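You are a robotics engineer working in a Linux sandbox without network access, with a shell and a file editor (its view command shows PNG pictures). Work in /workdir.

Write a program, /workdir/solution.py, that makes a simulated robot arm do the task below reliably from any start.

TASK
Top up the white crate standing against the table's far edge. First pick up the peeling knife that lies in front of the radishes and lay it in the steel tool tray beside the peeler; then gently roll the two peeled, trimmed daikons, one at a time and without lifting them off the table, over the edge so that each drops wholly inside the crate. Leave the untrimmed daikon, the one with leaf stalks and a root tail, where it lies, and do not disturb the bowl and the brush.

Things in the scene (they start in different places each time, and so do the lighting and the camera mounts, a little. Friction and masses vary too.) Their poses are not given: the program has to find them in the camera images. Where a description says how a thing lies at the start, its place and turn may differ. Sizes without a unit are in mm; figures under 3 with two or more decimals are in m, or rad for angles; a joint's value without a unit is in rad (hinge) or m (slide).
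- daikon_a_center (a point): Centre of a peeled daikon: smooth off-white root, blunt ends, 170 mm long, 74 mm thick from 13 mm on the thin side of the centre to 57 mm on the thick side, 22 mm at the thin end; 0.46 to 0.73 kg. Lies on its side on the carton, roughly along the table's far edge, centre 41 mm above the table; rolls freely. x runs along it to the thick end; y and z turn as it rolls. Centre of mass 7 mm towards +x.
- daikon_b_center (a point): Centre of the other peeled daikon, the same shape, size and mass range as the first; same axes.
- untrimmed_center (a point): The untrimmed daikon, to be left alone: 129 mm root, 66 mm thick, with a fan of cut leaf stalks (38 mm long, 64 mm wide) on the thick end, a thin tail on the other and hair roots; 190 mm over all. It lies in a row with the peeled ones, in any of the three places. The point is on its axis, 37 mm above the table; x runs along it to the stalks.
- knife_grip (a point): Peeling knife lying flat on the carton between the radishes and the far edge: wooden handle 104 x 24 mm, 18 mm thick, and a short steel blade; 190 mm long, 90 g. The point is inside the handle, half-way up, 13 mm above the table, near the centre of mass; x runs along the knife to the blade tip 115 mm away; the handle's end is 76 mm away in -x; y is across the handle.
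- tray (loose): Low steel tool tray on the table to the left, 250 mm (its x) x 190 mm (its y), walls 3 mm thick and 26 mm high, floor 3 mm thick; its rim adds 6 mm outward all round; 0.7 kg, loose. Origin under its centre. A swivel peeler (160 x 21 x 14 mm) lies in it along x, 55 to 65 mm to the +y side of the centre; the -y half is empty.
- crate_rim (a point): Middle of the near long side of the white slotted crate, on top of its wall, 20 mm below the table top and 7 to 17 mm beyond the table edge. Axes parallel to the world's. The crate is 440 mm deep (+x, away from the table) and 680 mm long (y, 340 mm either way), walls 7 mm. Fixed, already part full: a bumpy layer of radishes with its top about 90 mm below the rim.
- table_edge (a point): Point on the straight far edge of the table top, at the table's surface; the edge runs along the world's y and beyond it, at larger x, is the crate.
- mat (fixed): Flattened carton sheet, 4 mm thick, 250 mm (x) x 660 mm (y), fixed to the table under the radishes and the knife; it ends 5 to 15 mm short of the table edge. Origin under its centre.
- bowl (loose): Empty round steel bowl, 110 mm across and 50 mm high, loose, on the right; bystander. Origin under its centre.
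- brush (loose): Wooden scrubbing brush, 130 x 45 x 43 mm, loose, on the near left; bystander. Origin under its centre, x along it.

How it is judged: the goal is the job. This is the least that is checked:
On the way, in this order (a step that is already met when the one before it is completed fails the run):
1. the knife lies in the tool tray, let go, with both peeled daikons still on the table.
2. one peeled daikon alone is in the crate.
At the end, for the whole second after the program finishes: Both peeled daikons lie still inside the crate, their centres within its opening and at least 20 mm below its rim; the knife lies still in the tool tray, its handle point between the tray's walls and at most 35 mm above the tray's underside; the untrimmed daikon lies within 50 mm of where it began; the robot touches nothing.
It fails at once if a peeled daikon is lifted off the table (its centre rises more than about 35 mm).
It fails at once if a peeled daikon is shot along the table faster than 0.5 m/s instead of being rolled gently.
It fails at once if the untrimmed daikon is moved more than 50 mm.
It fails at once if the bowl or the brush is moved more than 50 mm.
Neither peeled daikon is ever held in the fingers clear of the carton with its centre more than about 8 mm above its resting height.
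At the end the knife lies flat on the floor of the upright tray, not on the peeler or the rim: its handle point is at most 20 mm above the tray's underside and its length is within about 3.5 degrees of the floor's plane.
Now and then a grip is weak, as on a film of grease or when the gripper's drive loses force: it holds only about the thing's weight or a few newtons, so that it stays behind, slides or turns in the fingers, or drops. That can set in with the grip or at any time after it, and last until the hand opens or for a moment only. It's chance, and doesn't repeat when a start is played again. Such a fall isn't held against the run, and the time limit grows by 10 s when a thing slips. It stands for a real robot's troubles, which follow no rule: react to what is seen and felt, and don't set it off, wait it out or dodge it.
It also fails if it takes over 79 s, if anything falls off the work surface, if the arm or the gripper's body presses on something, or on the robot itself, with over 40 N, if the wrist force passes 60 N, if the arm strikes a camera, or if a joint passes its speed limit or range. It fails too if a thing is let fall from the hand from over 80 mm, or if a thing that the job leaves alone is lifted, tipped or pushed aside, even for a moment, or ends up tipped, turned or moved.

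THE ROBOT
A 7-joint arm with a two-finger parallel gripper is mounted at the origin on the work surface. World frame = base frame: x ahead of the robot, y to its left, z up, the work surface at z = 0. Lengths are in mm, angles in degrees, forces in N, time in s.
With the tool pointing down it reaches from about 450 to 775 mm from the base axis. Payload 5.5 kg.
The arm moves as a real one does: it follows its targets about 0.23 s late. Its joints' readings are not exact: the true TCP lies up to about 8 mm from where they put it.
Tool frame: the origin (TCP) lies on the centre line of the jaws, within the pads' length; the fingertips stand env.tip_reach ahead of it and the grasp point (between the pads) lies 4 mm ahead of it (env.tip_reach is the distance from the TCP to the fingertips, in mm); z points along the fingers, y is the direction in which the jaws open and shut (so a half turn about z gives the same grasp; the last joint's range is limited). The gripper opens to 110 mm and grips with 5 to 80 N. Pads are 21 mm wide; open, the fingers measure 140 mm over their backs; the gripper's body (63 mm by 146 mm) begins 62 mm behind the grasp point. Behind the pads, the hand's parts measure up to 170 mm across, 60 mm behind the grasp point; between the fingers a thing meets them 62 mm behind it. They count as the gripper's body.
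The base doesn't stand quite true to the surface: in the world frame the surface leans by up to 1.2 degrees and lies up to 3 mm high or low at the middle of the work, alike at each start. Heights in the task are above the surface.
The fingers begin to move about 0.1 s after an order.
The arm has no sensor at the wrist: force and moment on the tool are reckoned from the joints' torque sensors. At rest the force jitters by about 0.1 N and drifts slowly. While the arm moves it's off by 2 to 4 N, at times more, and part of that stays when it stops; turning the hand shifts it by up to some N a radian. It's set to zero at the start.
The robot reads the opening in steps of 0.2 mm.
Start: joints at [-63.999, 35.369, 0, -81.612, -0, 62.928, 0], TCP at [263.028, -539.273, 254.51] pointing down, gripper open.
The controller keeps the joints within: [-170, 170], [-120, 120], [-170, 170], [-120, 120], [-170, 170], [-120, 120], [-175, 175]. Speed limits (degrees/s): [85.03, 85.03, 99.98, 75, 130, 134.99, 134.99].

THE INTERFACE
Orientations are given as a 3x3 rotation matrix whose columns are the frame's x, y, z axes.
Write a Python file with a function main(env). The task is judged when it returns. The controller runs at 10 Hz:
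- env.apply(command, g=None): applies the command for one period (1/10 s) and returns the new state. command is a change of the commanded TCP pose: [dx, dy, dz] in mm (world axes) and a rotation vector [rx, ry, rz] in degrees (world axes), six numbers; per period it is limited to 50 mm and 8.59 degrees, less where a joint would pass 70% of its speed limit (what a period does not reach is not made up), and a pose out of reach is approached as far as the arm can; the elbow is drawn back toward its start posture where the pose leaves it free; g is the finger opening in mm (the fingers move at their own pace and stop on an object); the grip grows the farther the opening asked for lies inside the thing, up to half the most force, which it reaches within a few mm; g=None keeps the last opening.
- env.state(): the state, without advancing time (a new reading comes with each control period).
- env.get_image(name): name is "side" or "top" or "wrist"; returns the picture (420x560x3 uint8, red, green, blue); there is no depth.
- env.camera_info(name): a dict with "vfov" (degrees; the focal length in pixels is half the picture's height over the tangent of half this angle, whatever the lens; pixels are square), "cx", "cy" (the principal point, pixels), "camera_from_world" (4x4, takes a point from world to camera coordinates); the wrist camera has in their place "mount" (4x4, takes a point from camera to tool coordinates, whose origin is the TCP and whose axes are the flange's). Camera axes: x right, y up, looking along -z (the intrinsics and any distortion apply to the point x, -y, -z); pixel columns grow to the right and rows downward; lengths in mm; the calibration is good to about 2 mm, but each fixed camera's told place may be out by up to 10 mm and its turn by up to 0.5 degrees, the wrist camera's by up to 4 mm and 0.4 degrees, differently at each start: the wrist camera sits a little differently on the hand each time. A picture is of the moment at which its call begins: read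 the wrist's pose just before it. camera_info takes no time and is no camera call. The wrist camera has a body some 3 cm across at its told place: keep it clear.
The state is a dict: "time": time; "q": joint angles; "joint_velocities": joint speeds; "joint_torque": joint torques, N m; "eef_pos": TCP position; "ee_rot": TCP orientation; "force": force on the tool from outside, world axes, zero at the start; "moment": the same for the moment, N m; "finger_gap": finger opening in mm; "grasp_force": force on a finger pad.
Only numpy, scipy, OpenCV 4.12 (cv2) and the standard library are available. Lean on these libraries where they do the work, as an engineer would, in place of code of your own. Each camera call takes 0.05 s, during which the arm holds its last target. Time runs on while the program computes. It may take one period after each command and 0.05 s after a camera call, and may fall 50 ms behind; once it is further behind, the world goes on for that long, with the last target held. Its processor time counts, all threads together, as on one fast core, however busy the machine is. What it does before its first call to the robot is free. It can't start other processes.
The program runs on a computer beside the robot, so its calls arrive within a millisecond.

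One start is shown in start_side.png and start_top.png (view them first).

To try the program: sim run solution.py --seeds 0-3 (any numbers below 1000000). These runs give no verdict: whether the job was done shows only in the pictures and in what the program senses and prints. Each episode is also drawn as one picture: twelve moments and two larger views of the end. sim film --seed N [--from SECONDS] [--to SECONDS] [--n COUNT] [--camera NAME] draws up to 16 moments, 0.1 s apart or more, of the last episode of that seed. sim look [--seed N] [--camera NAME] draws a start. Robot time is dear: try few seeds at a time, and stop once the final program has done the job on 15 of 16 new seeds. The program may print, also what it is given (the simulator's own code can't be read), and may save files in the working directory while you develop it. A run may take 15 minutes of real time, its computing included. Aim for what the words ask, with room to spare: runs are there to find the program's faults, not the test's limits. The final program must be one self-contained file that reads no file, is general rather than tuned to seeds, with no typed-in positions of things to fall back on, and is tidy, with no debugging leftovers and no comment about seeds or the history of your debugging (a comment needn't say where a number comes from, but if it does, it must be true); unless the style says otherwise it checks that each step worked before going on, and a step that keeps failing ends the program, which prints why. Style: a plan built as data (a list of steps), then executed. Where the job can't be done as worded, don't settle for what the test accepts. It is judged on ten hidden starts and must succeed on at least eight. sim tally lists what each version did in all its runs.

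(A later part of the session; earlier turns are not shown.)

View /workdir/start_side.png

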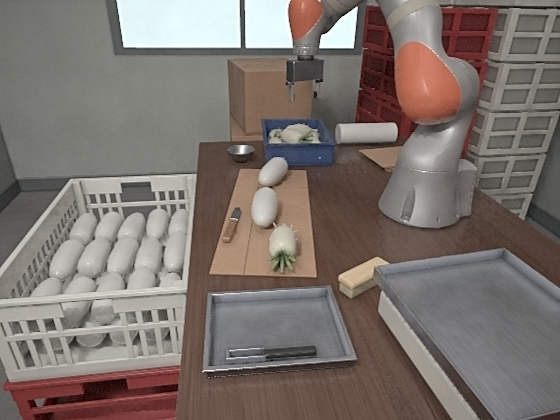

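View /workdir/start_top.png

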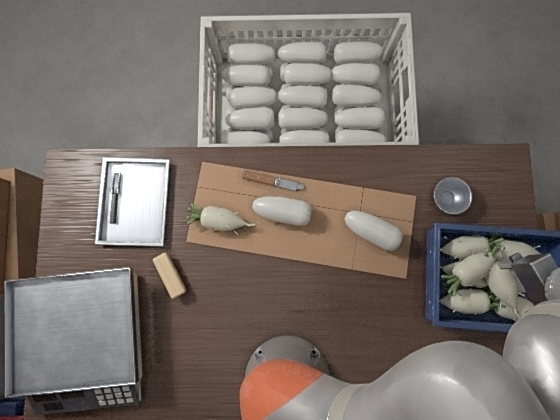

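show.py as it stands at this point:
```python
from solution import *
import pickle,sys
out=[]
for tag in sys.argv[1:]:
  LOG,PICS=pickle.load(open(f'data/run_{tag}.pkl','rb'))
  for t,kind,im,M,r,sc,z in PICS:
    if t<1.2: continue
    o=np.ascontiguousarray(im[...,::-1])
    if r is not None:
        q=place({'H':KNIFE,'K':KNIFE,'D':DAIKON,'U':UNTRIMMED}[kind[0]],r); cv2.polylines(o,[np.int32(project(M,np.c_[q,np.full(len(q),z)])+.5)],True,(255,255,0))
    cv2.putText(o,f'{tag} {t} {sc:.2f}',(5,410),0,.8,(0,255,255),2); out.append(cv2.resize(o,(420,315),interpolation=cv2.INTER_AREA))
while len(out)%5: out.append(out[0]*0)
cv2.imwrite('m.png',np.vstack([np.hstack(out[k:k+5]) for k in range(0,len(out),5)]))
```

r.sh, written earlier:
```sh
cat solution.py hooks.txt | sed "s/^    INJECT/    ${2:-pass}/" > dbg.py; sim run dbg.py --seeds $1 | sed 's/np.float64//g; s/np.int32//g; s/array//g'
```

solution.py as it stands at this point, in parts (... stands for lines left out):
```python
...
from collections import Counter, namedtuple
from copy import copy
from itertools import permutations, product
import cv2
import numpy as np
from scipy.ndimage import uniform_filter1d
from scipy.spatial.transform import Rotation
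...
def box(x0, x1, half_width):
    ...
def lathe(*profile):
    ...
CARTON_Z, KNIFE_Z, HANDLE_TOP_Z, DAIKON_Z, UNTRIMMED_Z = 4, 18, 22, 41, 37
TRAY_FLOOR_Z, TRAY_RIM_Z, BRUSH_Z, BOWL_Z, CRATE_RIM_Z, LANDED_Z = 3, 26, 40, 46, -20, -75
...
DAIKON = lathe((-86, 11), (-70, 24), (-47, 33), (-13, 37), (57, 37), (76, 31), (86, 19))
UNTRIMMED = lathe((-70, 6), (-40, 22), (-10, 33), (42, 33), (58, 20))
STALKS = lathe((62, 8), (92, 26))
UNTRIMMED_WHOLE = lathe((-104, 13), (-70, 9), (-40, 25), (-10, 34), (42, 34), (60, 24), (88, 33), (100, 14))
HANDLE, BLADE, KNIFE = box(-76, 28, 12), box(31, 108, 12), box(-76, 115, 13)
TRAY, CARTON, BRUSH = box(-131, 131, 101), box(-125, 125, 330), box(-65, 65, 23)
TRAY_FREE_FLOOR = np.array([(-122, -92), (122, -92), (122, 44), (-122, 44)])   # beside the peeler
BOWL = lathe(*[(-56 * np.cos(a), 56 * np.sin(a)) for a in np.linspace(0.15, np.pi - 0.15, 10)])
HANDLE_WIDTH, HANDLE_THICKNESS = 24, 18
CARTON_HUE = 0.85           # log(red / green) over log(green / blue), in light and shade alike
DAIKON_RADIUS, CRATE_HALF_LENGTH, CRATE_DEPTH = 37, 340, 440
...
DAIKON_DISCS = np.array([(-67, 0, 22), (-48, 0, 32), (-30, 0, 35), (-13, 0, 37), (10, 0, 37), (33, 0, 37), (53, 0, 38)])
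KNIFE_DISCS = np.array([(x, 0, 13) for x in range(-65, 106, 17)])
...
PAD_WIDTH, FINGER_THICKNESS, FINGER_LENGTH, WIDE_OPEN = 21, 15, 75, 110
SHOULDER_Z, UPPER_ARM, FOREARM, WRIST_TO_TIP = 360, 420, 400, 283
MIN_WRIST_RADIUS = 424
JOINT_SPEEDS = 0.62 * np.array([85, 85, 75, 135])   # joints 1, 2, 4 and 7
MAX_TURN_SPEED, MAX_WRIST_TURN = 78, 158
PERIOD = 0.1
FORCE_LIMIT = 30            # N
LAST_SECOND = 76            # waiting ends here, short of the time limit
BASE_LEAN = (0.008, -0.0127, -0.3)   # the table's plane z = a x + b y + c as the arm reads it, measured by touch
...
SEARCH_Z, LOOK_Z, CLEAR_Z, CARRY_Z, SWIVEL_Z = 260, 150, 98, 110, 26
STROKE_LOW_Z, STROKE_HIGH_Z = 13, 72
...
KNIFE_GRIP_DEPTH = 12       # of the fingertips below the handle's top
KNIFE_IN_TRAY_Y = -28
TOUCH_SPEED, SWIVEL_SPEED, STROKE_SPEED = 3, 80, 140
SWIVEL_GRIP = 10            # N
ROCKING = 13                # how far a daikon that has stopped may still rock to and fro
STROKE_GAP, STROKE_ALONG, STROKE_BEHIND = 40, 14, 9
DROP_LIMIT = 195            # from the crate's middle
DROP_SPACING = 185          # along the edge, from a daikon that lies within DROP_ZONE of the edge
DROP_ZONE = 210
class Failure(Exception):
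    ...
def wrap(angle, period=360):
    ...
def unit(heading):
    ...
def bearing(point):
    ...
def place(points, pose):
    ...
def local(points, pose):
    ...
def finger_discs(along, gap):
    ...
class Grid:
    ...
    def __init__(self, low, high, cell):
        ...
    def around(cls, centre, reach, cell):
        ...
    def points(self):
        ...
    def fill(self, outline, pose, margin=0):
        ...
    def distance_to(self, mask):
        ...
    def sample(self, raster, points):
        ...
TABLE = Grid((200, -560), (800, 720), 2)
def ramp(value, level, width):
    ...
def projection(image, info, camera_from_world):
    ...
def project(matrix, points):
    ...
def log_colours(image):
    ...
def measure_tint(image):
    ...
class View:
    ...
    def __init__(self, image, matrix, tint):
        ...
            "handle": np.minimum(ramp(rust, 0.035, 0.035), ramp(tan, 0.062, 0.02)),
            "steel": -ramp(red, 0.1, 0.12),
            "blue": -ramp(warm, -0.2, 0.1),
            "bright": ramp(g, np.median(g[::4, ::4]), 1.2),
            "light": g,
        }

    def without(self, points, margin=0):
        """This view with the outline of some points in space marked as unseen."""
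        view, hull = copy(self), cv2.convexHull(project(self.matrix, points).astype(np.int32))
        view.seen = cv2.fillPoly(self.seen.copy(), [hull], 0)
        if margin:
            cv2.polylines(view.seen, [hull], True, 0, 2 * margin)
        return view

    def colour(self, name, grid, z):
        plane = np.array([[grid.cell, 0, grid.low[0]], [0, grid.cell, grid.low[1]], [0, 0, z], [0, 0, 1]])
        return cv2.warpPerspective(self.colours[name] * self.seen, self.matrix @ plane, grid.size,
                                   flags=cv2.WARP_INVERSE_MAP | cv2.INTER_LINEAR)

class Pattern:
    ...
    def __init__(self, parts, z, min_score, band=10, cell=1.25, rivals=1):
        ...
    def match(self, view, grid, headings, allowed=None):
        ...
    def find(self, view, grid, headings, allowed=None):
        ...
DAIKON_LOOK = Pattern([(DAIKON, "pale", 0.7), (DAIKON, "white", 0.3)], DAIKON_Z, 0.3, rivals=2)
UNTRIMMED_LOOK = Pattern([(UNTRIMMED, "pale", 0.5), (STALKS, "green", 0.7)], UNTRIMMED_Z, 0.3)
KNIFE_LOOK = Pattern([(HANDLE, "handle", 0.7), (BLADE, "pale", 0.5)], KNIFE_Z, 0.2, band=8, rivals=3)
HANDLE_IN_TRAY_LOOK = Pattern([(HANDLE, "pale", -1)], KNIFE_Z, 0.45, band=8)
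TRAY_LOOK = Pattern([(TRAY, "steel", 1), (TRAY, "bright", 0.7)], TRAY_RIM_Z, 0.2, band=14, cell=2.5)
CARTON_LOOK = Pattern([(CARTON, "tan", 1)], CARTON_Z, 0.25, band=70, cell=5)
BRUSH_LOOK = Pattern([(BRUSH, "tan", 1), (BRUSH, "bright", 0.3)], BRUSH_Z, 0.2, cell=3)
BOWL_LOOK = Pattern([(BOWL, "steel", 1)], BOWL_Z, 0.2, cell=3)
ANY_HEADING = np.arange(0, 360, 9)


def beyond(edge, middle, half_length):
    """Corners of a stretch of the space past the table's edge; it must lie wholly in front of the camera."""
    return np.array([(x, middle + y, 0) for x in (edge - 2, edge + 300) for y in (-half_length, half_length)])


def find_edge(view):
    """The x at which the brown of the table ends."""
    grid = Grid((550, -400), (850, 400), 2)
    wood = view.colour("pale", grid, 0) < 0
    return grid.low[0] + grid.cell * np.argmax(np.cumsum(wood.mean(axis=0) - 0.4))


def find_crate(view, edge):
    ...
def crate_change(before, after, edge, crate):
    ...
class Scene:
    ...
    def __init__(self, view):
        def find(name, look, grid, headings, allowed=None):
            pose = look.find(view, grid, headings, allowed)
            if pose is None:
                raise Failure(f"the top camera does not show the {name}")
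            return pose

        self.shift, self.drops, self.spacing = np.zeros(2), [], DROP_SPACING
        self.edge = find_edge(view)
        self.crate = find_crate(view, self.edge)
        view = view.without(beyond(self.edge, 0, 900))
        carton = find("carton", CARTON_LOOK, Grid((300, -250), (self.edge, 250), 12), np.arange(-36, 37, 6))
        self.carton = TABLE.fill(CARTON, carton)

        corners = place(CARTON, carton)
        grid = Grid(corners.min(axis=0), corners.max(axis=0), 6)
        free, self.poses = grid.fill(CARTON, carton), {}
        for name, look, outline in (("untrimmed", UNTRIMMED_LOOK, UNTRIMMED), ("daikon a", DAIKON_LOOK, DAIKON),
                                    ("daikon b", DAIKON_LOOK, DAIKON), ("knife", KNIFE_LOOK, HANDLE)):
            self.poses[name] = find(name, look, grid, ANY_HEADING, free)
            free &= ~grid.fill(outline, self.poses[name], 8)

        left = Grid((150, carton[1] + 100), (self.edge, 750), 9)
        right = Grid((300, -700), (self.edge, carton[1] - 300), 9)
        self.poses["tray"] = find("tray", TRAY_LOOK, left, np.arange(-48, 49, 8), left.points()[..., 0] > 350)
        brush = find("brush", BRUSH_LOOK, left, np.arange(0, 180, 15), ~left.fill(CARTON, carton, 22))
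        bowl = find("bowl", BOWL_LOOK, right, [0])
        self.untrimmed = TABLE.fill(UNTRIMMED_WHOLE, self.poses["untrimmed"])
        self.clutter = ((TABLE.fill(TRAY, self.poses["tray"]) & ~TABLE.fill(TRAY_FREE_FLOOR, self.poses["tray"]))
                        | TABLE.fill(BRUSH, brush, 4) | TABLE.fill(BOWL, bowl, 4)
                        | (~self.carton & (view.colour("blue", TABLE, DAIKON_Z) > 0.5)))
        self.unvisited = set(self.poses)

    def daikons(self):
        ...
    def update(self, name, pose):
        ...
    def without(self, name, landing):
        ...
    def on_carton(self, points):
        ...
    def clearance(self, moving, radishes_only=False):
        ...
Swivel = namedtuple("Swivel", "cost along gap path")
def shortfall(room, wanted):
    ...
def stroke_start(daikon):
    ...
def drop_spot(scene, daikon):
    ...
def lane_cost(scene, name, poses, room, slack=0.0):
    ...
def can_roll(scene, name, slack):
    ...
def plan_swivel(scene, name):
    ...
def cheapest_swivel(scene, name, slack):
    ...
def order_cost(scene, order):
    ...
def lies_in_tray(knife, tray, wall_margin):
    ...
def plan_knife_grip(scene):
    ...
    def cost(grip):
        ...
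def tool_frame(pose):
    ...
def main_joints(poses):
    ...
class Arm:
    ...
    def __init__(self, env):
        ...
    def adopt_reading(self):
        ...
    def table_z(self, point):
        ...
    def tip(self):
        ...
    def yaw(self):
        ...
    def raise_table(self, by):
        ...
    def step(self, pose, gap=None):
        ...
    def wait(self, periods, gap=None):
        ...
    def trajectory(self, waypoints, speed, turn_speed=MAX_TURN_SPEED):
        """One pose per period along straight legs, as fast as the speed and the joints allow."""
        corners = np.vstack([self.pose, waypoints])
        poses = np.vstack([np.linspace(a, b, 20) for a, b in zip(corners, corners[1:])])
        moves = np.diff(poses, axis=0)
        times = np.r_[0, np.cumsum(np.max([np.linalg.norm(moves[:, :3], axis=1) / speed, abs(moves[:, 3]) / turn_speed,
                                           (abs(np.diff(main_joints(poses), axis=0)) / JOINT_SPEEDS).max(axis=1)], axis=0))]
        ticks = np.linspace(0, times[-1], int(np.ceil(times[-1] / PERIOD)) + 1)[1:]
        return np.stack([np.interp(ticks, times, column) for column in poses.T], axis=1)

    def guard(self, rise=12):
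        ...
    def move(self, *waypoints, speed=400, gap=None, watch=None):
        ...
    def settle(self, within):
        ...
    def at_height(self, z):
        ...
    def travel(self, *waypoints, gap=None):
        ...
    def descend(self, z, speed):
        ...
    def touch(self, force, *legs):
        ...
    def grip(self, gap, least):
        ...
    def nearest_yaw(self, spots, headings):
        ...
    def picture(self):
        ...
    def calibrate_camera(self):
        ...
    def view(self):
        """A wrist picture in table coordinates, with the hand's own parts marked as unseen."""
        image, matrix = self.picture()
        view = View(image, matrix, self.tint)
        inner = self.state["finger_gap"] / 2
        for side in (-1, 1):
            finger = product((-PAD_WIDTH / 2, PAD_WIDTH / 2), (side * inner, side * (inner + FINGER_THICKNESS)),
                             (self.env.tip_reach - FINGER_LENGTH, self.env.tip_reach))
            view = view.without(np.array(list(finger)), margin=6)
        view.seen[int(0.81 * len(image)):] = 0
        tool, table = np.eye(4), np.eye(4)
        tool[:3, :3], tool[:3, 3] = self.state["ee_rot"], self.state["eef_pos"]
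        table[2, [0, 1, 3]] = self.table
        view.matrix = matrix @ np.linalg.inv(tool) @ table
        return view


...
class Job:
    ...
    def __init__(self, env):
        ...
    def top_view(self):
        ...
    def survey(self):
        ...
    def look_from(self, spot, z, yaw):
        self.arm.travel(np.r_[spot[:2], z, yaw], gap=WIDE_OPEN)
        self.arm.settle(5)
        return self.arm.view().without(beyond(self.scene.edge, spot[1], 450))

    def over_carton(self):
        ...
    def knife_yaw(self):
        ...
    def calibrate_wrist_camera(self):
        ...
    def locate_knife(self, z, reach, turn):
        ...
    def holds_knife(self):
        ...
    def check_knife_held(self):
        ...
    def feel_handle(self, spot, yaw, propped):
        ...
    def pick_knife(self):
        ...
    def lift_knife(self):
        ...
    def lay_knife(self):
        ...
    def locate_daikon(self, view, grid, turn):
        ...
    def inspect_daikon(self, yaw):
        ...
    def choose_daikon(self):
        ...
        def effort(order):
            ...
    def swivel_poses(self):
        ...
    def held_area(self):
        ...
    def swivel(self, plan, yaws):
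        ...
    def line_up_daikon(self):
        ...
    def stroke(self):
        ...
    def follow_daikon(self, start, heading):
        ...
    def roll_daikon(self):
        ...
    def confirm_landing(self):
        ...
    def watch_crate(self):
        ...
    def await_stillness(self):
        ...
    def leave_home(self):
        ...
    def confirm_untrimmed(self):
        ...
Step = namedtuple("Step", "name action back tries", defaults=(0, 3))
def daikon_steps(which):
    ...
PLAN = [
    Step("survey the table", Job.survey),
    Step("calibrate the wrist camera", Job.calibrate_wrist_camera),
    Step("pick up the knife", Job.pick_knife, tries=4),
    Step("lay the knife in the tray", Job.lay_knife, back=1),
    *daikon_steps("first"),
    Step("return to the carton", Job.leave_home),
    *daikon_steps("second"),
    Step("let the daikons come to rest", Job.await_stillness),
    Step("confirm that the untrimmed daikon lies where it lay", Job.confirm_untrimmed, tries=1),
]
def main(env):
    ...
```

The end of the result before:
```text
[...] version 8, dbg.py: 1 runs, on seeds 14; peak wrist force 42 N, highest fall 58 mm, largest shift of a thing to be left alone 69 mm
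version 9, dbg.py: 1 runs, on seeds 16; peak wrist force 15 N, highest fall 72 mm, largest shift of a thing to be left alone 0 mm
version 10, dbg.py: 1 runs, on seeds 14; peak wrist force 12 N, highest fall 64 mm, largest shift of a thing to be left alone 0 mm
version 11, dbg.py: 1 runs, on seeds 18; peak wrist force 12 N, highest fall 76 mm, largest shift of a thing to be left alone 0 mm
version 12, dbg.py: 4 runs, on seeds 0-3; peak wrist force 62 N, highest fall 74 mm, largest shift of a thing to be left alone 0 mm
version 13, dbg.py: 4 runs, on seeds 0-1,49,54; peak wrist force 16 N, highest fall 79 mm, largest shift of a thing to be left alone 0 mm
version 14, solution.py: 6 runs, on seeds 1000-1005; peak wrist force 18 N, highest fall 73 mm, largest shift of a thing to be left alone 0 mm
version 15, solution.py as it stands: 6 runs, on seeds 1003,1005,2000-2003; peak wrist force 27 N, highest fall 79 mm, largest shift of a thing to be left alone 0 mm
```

```bash
cd /workdir; cp solution.py v15.py; cat > e.py <<'E'
exec(open('ed.py').read())
between('def beyond(edge','def find_edge','')
rep('''    def without(self, points, margin=0):
        """This view with the outline of some points in space marked as unseen."""
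        view, hull = copy(self), cv2.convexHull(project(self.matrix, points).astype(np.int32))
        view.seen = cv2.fillPoly(self.seen.copy(), [hull], 0)
        if margin:
            cv2.polylines(view.seen, [hull], True, 0, 2 * margin)
        return view
''','''    def hide(self, points, margin):
        """Mark the outline of some points in space as unseen, with a margin in pixels."""
        hull = cv2.convexHull(project(self.matrix, points).astype(np.int32))
        cv2.fillPoly(self.seen, [hull], 0)
        cv2.polylines(self.seen, [hull], True, 0, 2 * margin)

    def up_to(self, edge):
        """This view with all that shows past the table's edge marked as unseen."""
        a, b, c = np.array([1, 0, 2 - edge]) @ np.linalg.inv(self.matrix[:, [0, 1, 3]])
        rows, columns = np.ogrid[:self.seen.shape[0], :self.seen.shape[1]]
        view = copy(self)
        view.seen = self.seen * (a * columns + b * rows + c < 0)
        return view
''')
rep('view = view.without(beyond(self.edge, 0, 900))','view = view.up_to(self.edge)')
rep('view = view.without(np.array(list(finger)), margin=6)','view.hide(np.array(list(finger)), margin=6)')
rep('self.arm.view().without(beyond(self.scene.edge, spot[1], 450))','self.arm.view().up_to(self.scene.edge)')
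rep('int(np.ceil(times[-1] / PERIOD)) + 1)[1:]','max(int(np.ceil(times[-1] / PERIOD)), 1) + 1)[1:]')
save()
E
python3 e.py; grep -n "beyond\|without" solution.py; cat last.txt | head -40; bash r.sh 2000,2003
```

```text
355:    def without(self, name, landing):
485:        scene = scene.without(name, (0, drop_spot(scene, pose)))
963:        self.scene = self.scene.without(self.daikon, landing)
seed 1003: ran (51.46 s, 1.61 s of it while the program computed)
  peaks (forces smoothed over 0.04 s; joint_speed as a share of its limit): {'wrist_N': 11.75, 'joint_speed': 0.58}
  printed:
    Done: the knife is in the tray and both peeled daikons went into the crate.
seed 1005: ran (66.7 s, 0.6 s of it while the program computed)
  peaks (forces smoothed over 0.04 s; joint_speed as a share of its limit): {'wrist_N': 26.66, 'joint_speed': 0.59}
  printed:
    Could not pick up the knife: the knife is not in the fingers.
    Done: the knife is in the tray and both peeled daikons went into the crate.
seed 1003 drawn, picture: /workdir/pics/film_33_1003.png
seed 1005 drawn, picture: /workdir/pics/film_33_1005.png
2 run
seed 2000: ran (48.44 s, 1.04 s of it while the program computed)
  peaks (forces smoothed over 0.04 s; joint_speed as a share of its limit): {'wrist_N': 15.49, 'joint_speed': 0.55}
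  printed:
    Could not lay the knife in the tray: the knife is not in sight.
    Could not pick up the knife: the knife's handle was not felt.
    Could not pick up the knife: the knife is not in sight.
    Could not pick up the knife: the knife is not in sight.
    Could not pick up the knife: the knife's handle was not felt.
    Giving up on that step; stopping.
seed 2001: ran (62.23 s, 0.92 s of it while the program computed)
  peaks (forces smoothed over 0.04 s; joint_speed as a share of its limit): {'wrist_N': 14.15, 'joint_speed': 0.59}
  printed:
    Done: the knife is in the tray and both peeled daikons went into the crate.
seed 2002: ran (65.8 s, 1.4 s of it while the program computed)
  peaks (forces smoothed over 0.04 s; joint_speed as a share of its limit): {'wrist_N': 16.17, 'joint_speed': 0.57}
  printed:
    Could not pick up the knife: the knife is not in the fingers.
    Done: the knife is in the tray and both peeled daikons went into the crate.
seed 2003: stopped at 44.88 s: the program stopped with an error, or used up its computing time (44.88 s, 0.97 s of it while the program computed)
  peaks (forces smoothed over 0.04 s; joint_speed as a share of its limit): {'wrist_N': 12.27, 'joint_speed': 0.59}
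  printed:
    Traceback (most recent call last):
      File "/workdir/solution.py", line 1017, in main
        step.action(job)
        ~~~~~~~~~~~^^^^^
      File "/workdir/solution.py", line 915, in line_up_daikon
        self.swivel(*self.swivel_poses())
        ~~~~~~~~~~~^^^^^^^^^^^^^^^^^^^^^^
seed 2000: ran (48.34 s, 0.84 s of it while the program computed)
  peaks (forces smoothed over 0.04 s; joint_speed as a share of its limit): {'wrist_N': 15.49, 'joint_speed': 0.56}
  printed:
    tag 58497
      untrimmed [506.5 -42.5  85. ]
    0.0-0.4 survey the table 
    0.4-3.5 calibrate the wrist camera 
      3.5-3.6 locate_knife (([613.5,  46.2, -94. ]), 0.65)
      5.1-7.4 touch 21.5
      7.9-9.3 touch None
    3.5-11.5 pick up the knife edge 693 crate -74 shift [ 2.8 -1.2]
      13.8-18.3 touch 10.5
    11.5-20.0 lay the knife in the tray 
    Could not lay the knife in the tray: the knife is not in sight.
      20.0-20.8 locate_knife (([ 504. ,  282.2, -113. ]), 0.23)
      20.8-22.2 locate_knife (([ 496.2,  283.5, -110. ]), 0.21)
      23.5-31.0 touch None
    20.0-31.0 pick up the knife edge 693 crate -74 shift [ 2.8 -1.2]
    Could not pick up the knife: the knife's handle was not felt.
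      31.0-32.5 locate_knife (([440.2, 278. , -32. ]), 0.21)
    31.0-34.2 pick up the knife edge 693 crate -74 shift [ 2.8 -1.2]
    Could not pick up the knife: the knife is not in sight.
      34.2-34.9 locate_knife (([460.2, 447.2,  -1. ]), 0.61)
    34.2-36.0 pick up the knife edge 693 crate -74 shift [ 2.8 -1.2]
    Could not pick up the knife: the knife is not in sight.
      36.0-36.9 locate_knife (([ 505.5,  280.8, -115. ]), 0.23)
      36.9-38.2 locate_knife (([ 496.5,  283.2, -110. ]), 0.21)
      39.5-47.0 touch None
    36.0-47.0 pick up the knife edge 693 crate -74 shift [ 2.8 -1.2]
    Could not pick up the knife: the knife's handle was not felt.
    Giving up on that step; stopping.
seed 2003: ran (62.06 s, 1.36 s of it while the program computed)
  peaks (forces smoothed over 0.04 s; joint_speed as a share of its limit): {'wrist_N': 12.25, 'joint_speed': 0.59}
  printed:
    tag 60716
      untrimmed [ 467.8 -254.4   77. ]
    0.0-0.4 survey the table 
    0.4-3.6 calibrate the wrist camera 
      3.6-3.7 locate_knife (([599.5,  82.6,  77. ]), 0.79)
      5.2-7.5 touch 21.5
      8.0-9.4 touch None
    3.6-11.6 pick up the knife edge 689 crate -88 shift [10.8 -2.5]
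      13.8-18.2 touch 10.9
      18.7-19.8 locate_knife (([ 510.2,  495.5, -167. ]), 0.86)
    11.6-19.8 lay the knife in the tray 
    19.8-19.9 choose the first daikon 
      21.3-21.4 locate_daikon (([ 516.5,  151.1, -107. ]), 0.88, 'drop', 180)
    19.9-21.4 line up the first daikon 
      21.4-23.8 stroke ('Fmax', (3.7))
      24.8-24.9 locate_daikon (([ 608.9,  122.3, -107. ]), 0.89, 'drop', 179)
      25.2-25.3 locate_daikon (([ 620.1,  118.5, -107. ]), 0.9, 'drop', 179)
      25.3-27.6 stroke ('Fmax', (4.4))
      28.4-28.5 locate_daikon (False, 0.14, 'drop', 179)
    21.4-28.5 roll the first daikon over the edge 
      landing 9990 [178.4  40.8]
    28.5-31.0 see the first daikon in the crate 
    31.0-31.9 return to the carton 
    31.9-31.9 choose the second daikon 
      33.0-33.1 locate_daikon (([ 535.8, -105.7,  -42. ]), 0.91, 'drop', 168)
      33.1-38.8 swivel (-14, 88, [[536.0, -106.0, -42.0], [604.0, -120.0, -42.0], [596.0, -241.0, -90.0]], 'Fz', (-1.0), (3.0), 'area', (5800), (5932))
      40.7-40.7 locate_daikon (([ 593.3, -241.9,  -90. ]), 0.9, 'drop', -156)
    31.9-40.7 line up the second daikon 
    Could not line up the second daikon: the daikon does not face a clear lane.
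      42.0-42.1 locate_daikon (([ 595.8, -239.4,  -90. ]), 0.92, 'drop', -153)
      42.1-45.5 swivel (14, 96, [[596.0, -239.0, -90.0], [596.0, -239.0, -90.0], [596.0, -239.0, -90.0]], 'Fz', (-2.0), (3.0), 'area', (3983), (3985))
      47.3-47.4 locate_daikon (([ 593.3, -241.9,  -90. ]), 0.9, 'drop', -156)
    40.7-47.4 line up the second daikon 
    Could not line up the second daikon: the daikon does not face a clear lane.
      48.6-48.8 locate_daikon (([ 595.8, -239.4,  -90. ]), 0.92, 'drop', -153)
      48.8-52.1 swivel (14, 96, [[596.0, -239.0, -90.0], [596.0, -239.0, -90.0], [596.0, -239.0, -90.0]], 'Fz', (-2.0), (4.0), 'area', (3982), (3983))
      54.0-54.1 locate_daikon (([ 593.3, -241.9,  -90. ]), 0.9, 'drop', -156)
    47.4-54.1 line up the second daikon 
    Could not line up the second daikon: the daikon does not face a clear lane.
      55.3-55.4 locate_daikon (([ 595.8, -239.4,  -90. ]), 0.92, 'drop', -153)
      55.4-58.8 swivel (14, 96, [[596.0, -239.0, -90.0], [596.0, -239.0, -90.0], [596.0, -239.0, -90.0]], 'Fz', (-2.0), (3.0), 'area', (3983), (3984))
      60.7-60.8 locate_daikon (([ 593.3, -241.9,  -90. ]), 0.9, 'drop', -156)
    54.1-60.8 line up the second daikon 
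    Could not line up the second daikon: the daikon does not face a clear lane.
    Giving up on that step; stopping.
seed 2000 drawn, picture: /workdir/pics/film_39_2000.png
seed 2003 drawn, picture: /workdir/pics/film_39_2003.png
2 run
```

```bash
cd /workdir; python3 show.py 58497; cp m.png m1.png; python3 show.py 60716; cp m.png m2.png
```

View /workdir/m1.png

View /workdir/m2.png

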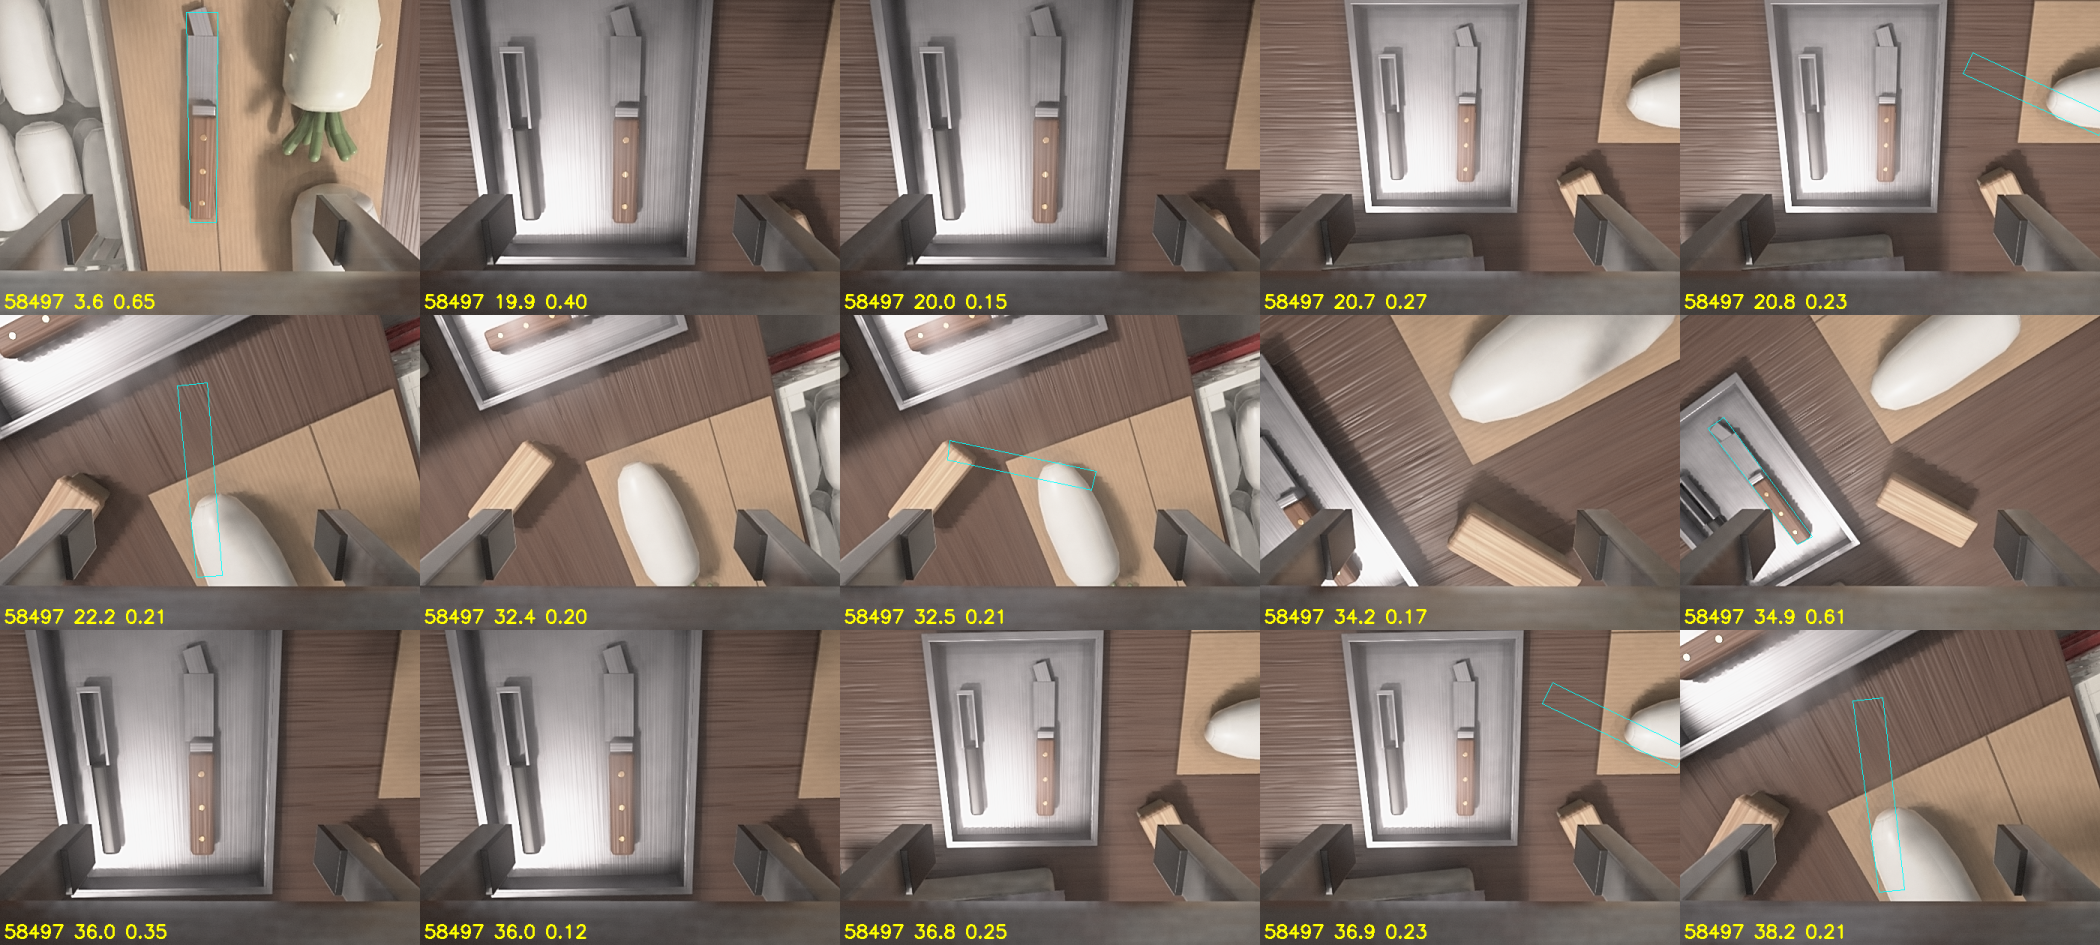

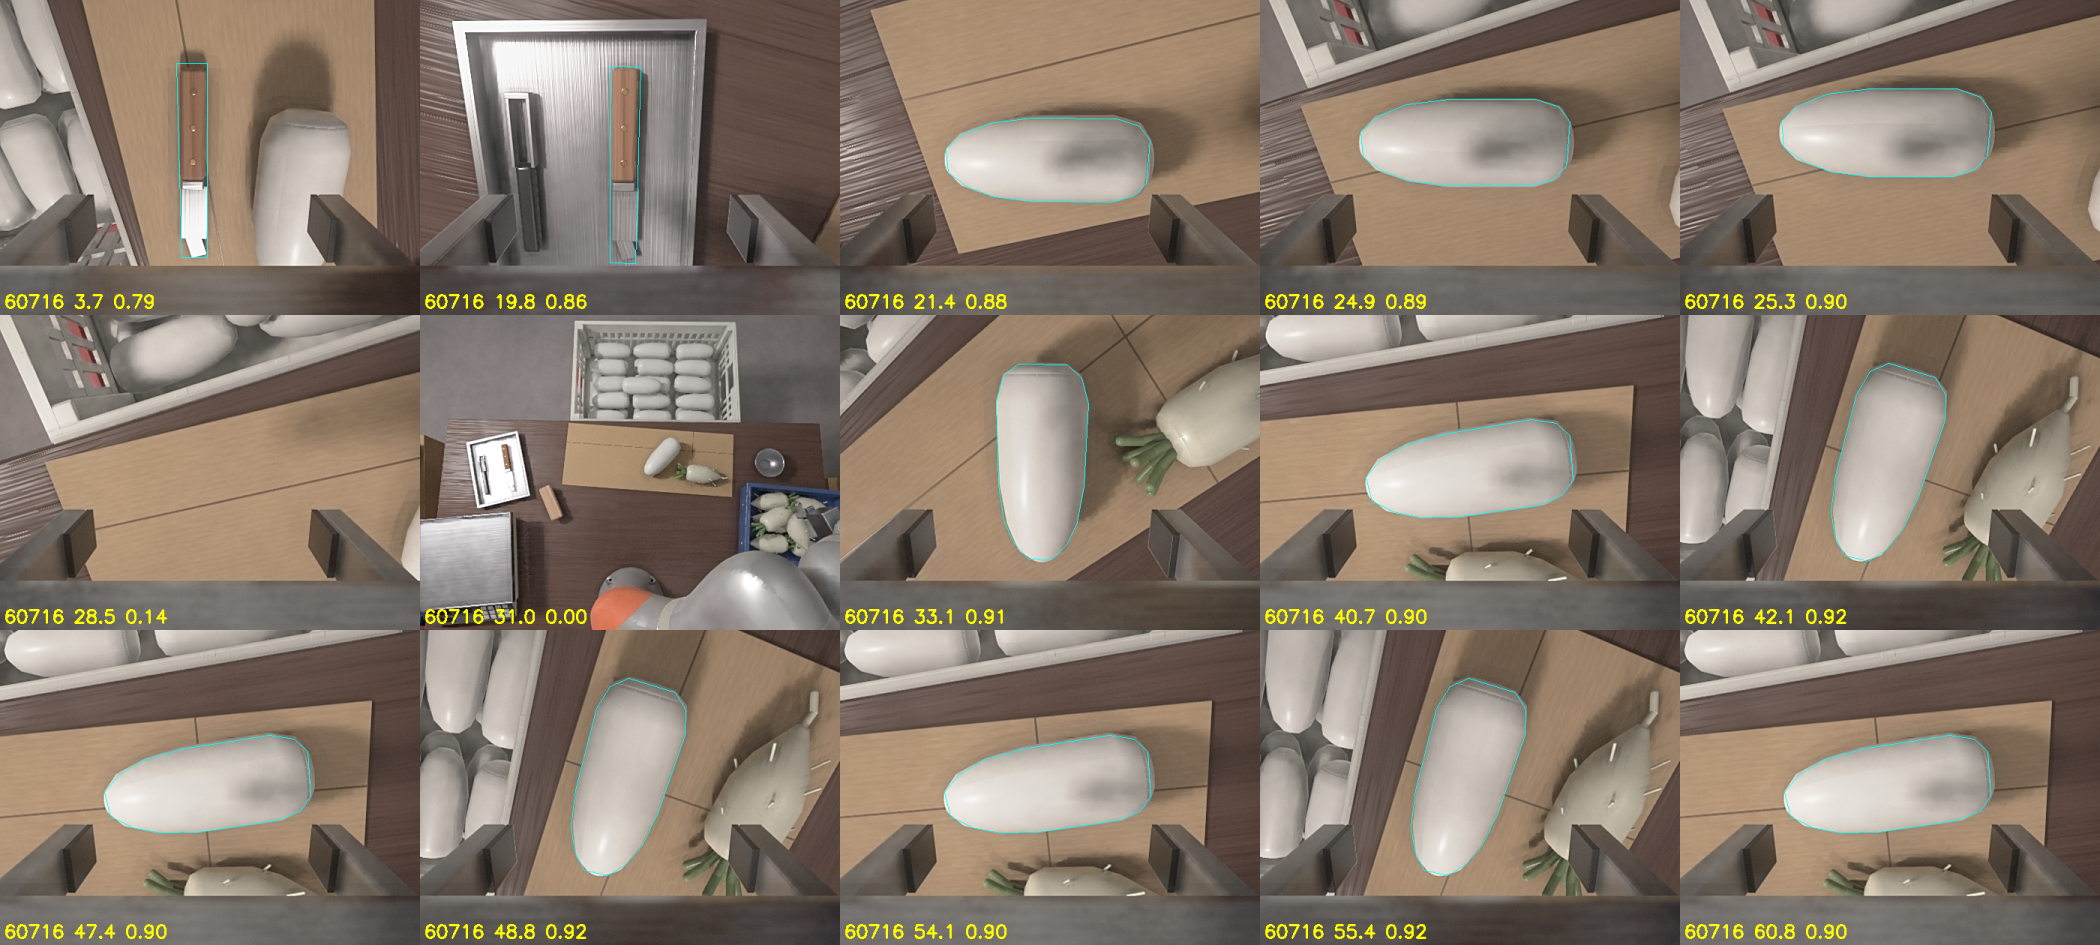

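```bash
cd /workdir; sim --help; sim tally | tail -3; cat > h.py <<'E'
from solution import *
import pickle,glob
np.set_printoptions(precision=2,suppress=True,linewidth=200)
for f in sorted(glob.glob('data/run_*.pkl')):
    LOG,PICS=pickle.load(open(f,'rb'))
    print(f,[(t,k[0],round(sc,2)) for t,k,im,M,r,sc,z in PICS if k[0] in 'HK'])
E
python3 h.py
```

```text
usage: sim [-h] {run,look,film,tally} ...

positional arguments:
  {run,look,film,tally}

options:
  -h, --help            show this help message and exit
version 15, solution.py: 6 runs, on seeds 1003,1005,2000-2003; peak wrist force 27 N, highest fall 79 mm, largest shift of a thing to be left alone 0 mm
version 16, dbg.py: 2 runs, on seeds 2000,2003; peak wrist force 16 N, highest fall 53 mm, largest shift of a thing to be left alone 0 mm
The program as it stands hasn't run.
data/run_45826.pkl [(0.3, 'K', 0.58), (3.0, 'K', 0.7), (13.7, 'H', 0.76), (14.4, 'H', 0.8)]
data/run_46786.pkl [(0.3, 'K', 0.48), (3.6, 'K', 0.72), (13.3, 'H', 0.23), (13.4, 'K', 0.43), (14.2, 'K', 0.43), (27.8, 'H', 0.87), (28.7, 'H', 0.88)]
data/run_49490.pkl [(0.5, 'K', 0.55), (3.5, 'K', 0.72), (19.0, 'H', 0.85)]
data/run_58497.pkl [(0.3, 'K', 0.66), (3.6, 'K', 0.65), (19.9, 'H', 0.4), (20.0, 'K', 0.15), (20.7, 'H', 0.27), (20.8, 'K', 0.23), (22.2, 'K', 0.21), (32.4, 'H', 0.2), (32.5, 'K', 0.21), (34.2, 'K', 0.17), (34.9, 'H', 0.61), (36.0, 'H', 0.35), (36.0, 'K', 0.12), (36.8, 'H', 0.25), (36.9, 'K', 0.23), (38.2, 'K', 0.21)]
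data/run_60058.pkl [(0.6, 'K', 0.57), (3.2, 'K', 0.84), (20.9, 'H', 0.86)]
data/run_60165.pkl [(0.4, 'K', 0.67), (3.7, 'K', 0.83), (12.2, 'K', 0.8), (12.9, 'K', 0.82), (29.2, 'H', 0.84)]
data/run_60716.pkl [(0.3, 'K', 0.73), (3.7, 'K', 0.79), (19.8, 'H', 0.86)]
data/run_65449.pkl [(0.5, 'K', 0.6), (3.2, 'K', 0.72), (20.2, 'H', 0.85)]
data/run_69685.pkl [(0.5, 'K', 0.57), (3.6, 'K', 0.78), (19.7, 'H', 0.88)]
data/run_71005.pkl [(0.3, 'K', 0.76), (3.2, 'K', 0.69), (10.9, 'K', 0.75), (11.7, 'K', 0.73), (19.8, 'K', 0.74), (20.5, 'K', 0.73), (35.3, 'H', 0.87), (64.4, 'H', 0.77)]
data/run_73553.pkl [(0.6, 'K', 0.62), (3.7, 'K', 0.87), (18.8, 'H', 0.88)]
data/run_76565.pkl [(0.3, 'K', 0.44), (3.9, 'K', 0.69), (21.3, 'H', 0.82), (61.9, 'H', 0.54)]
```

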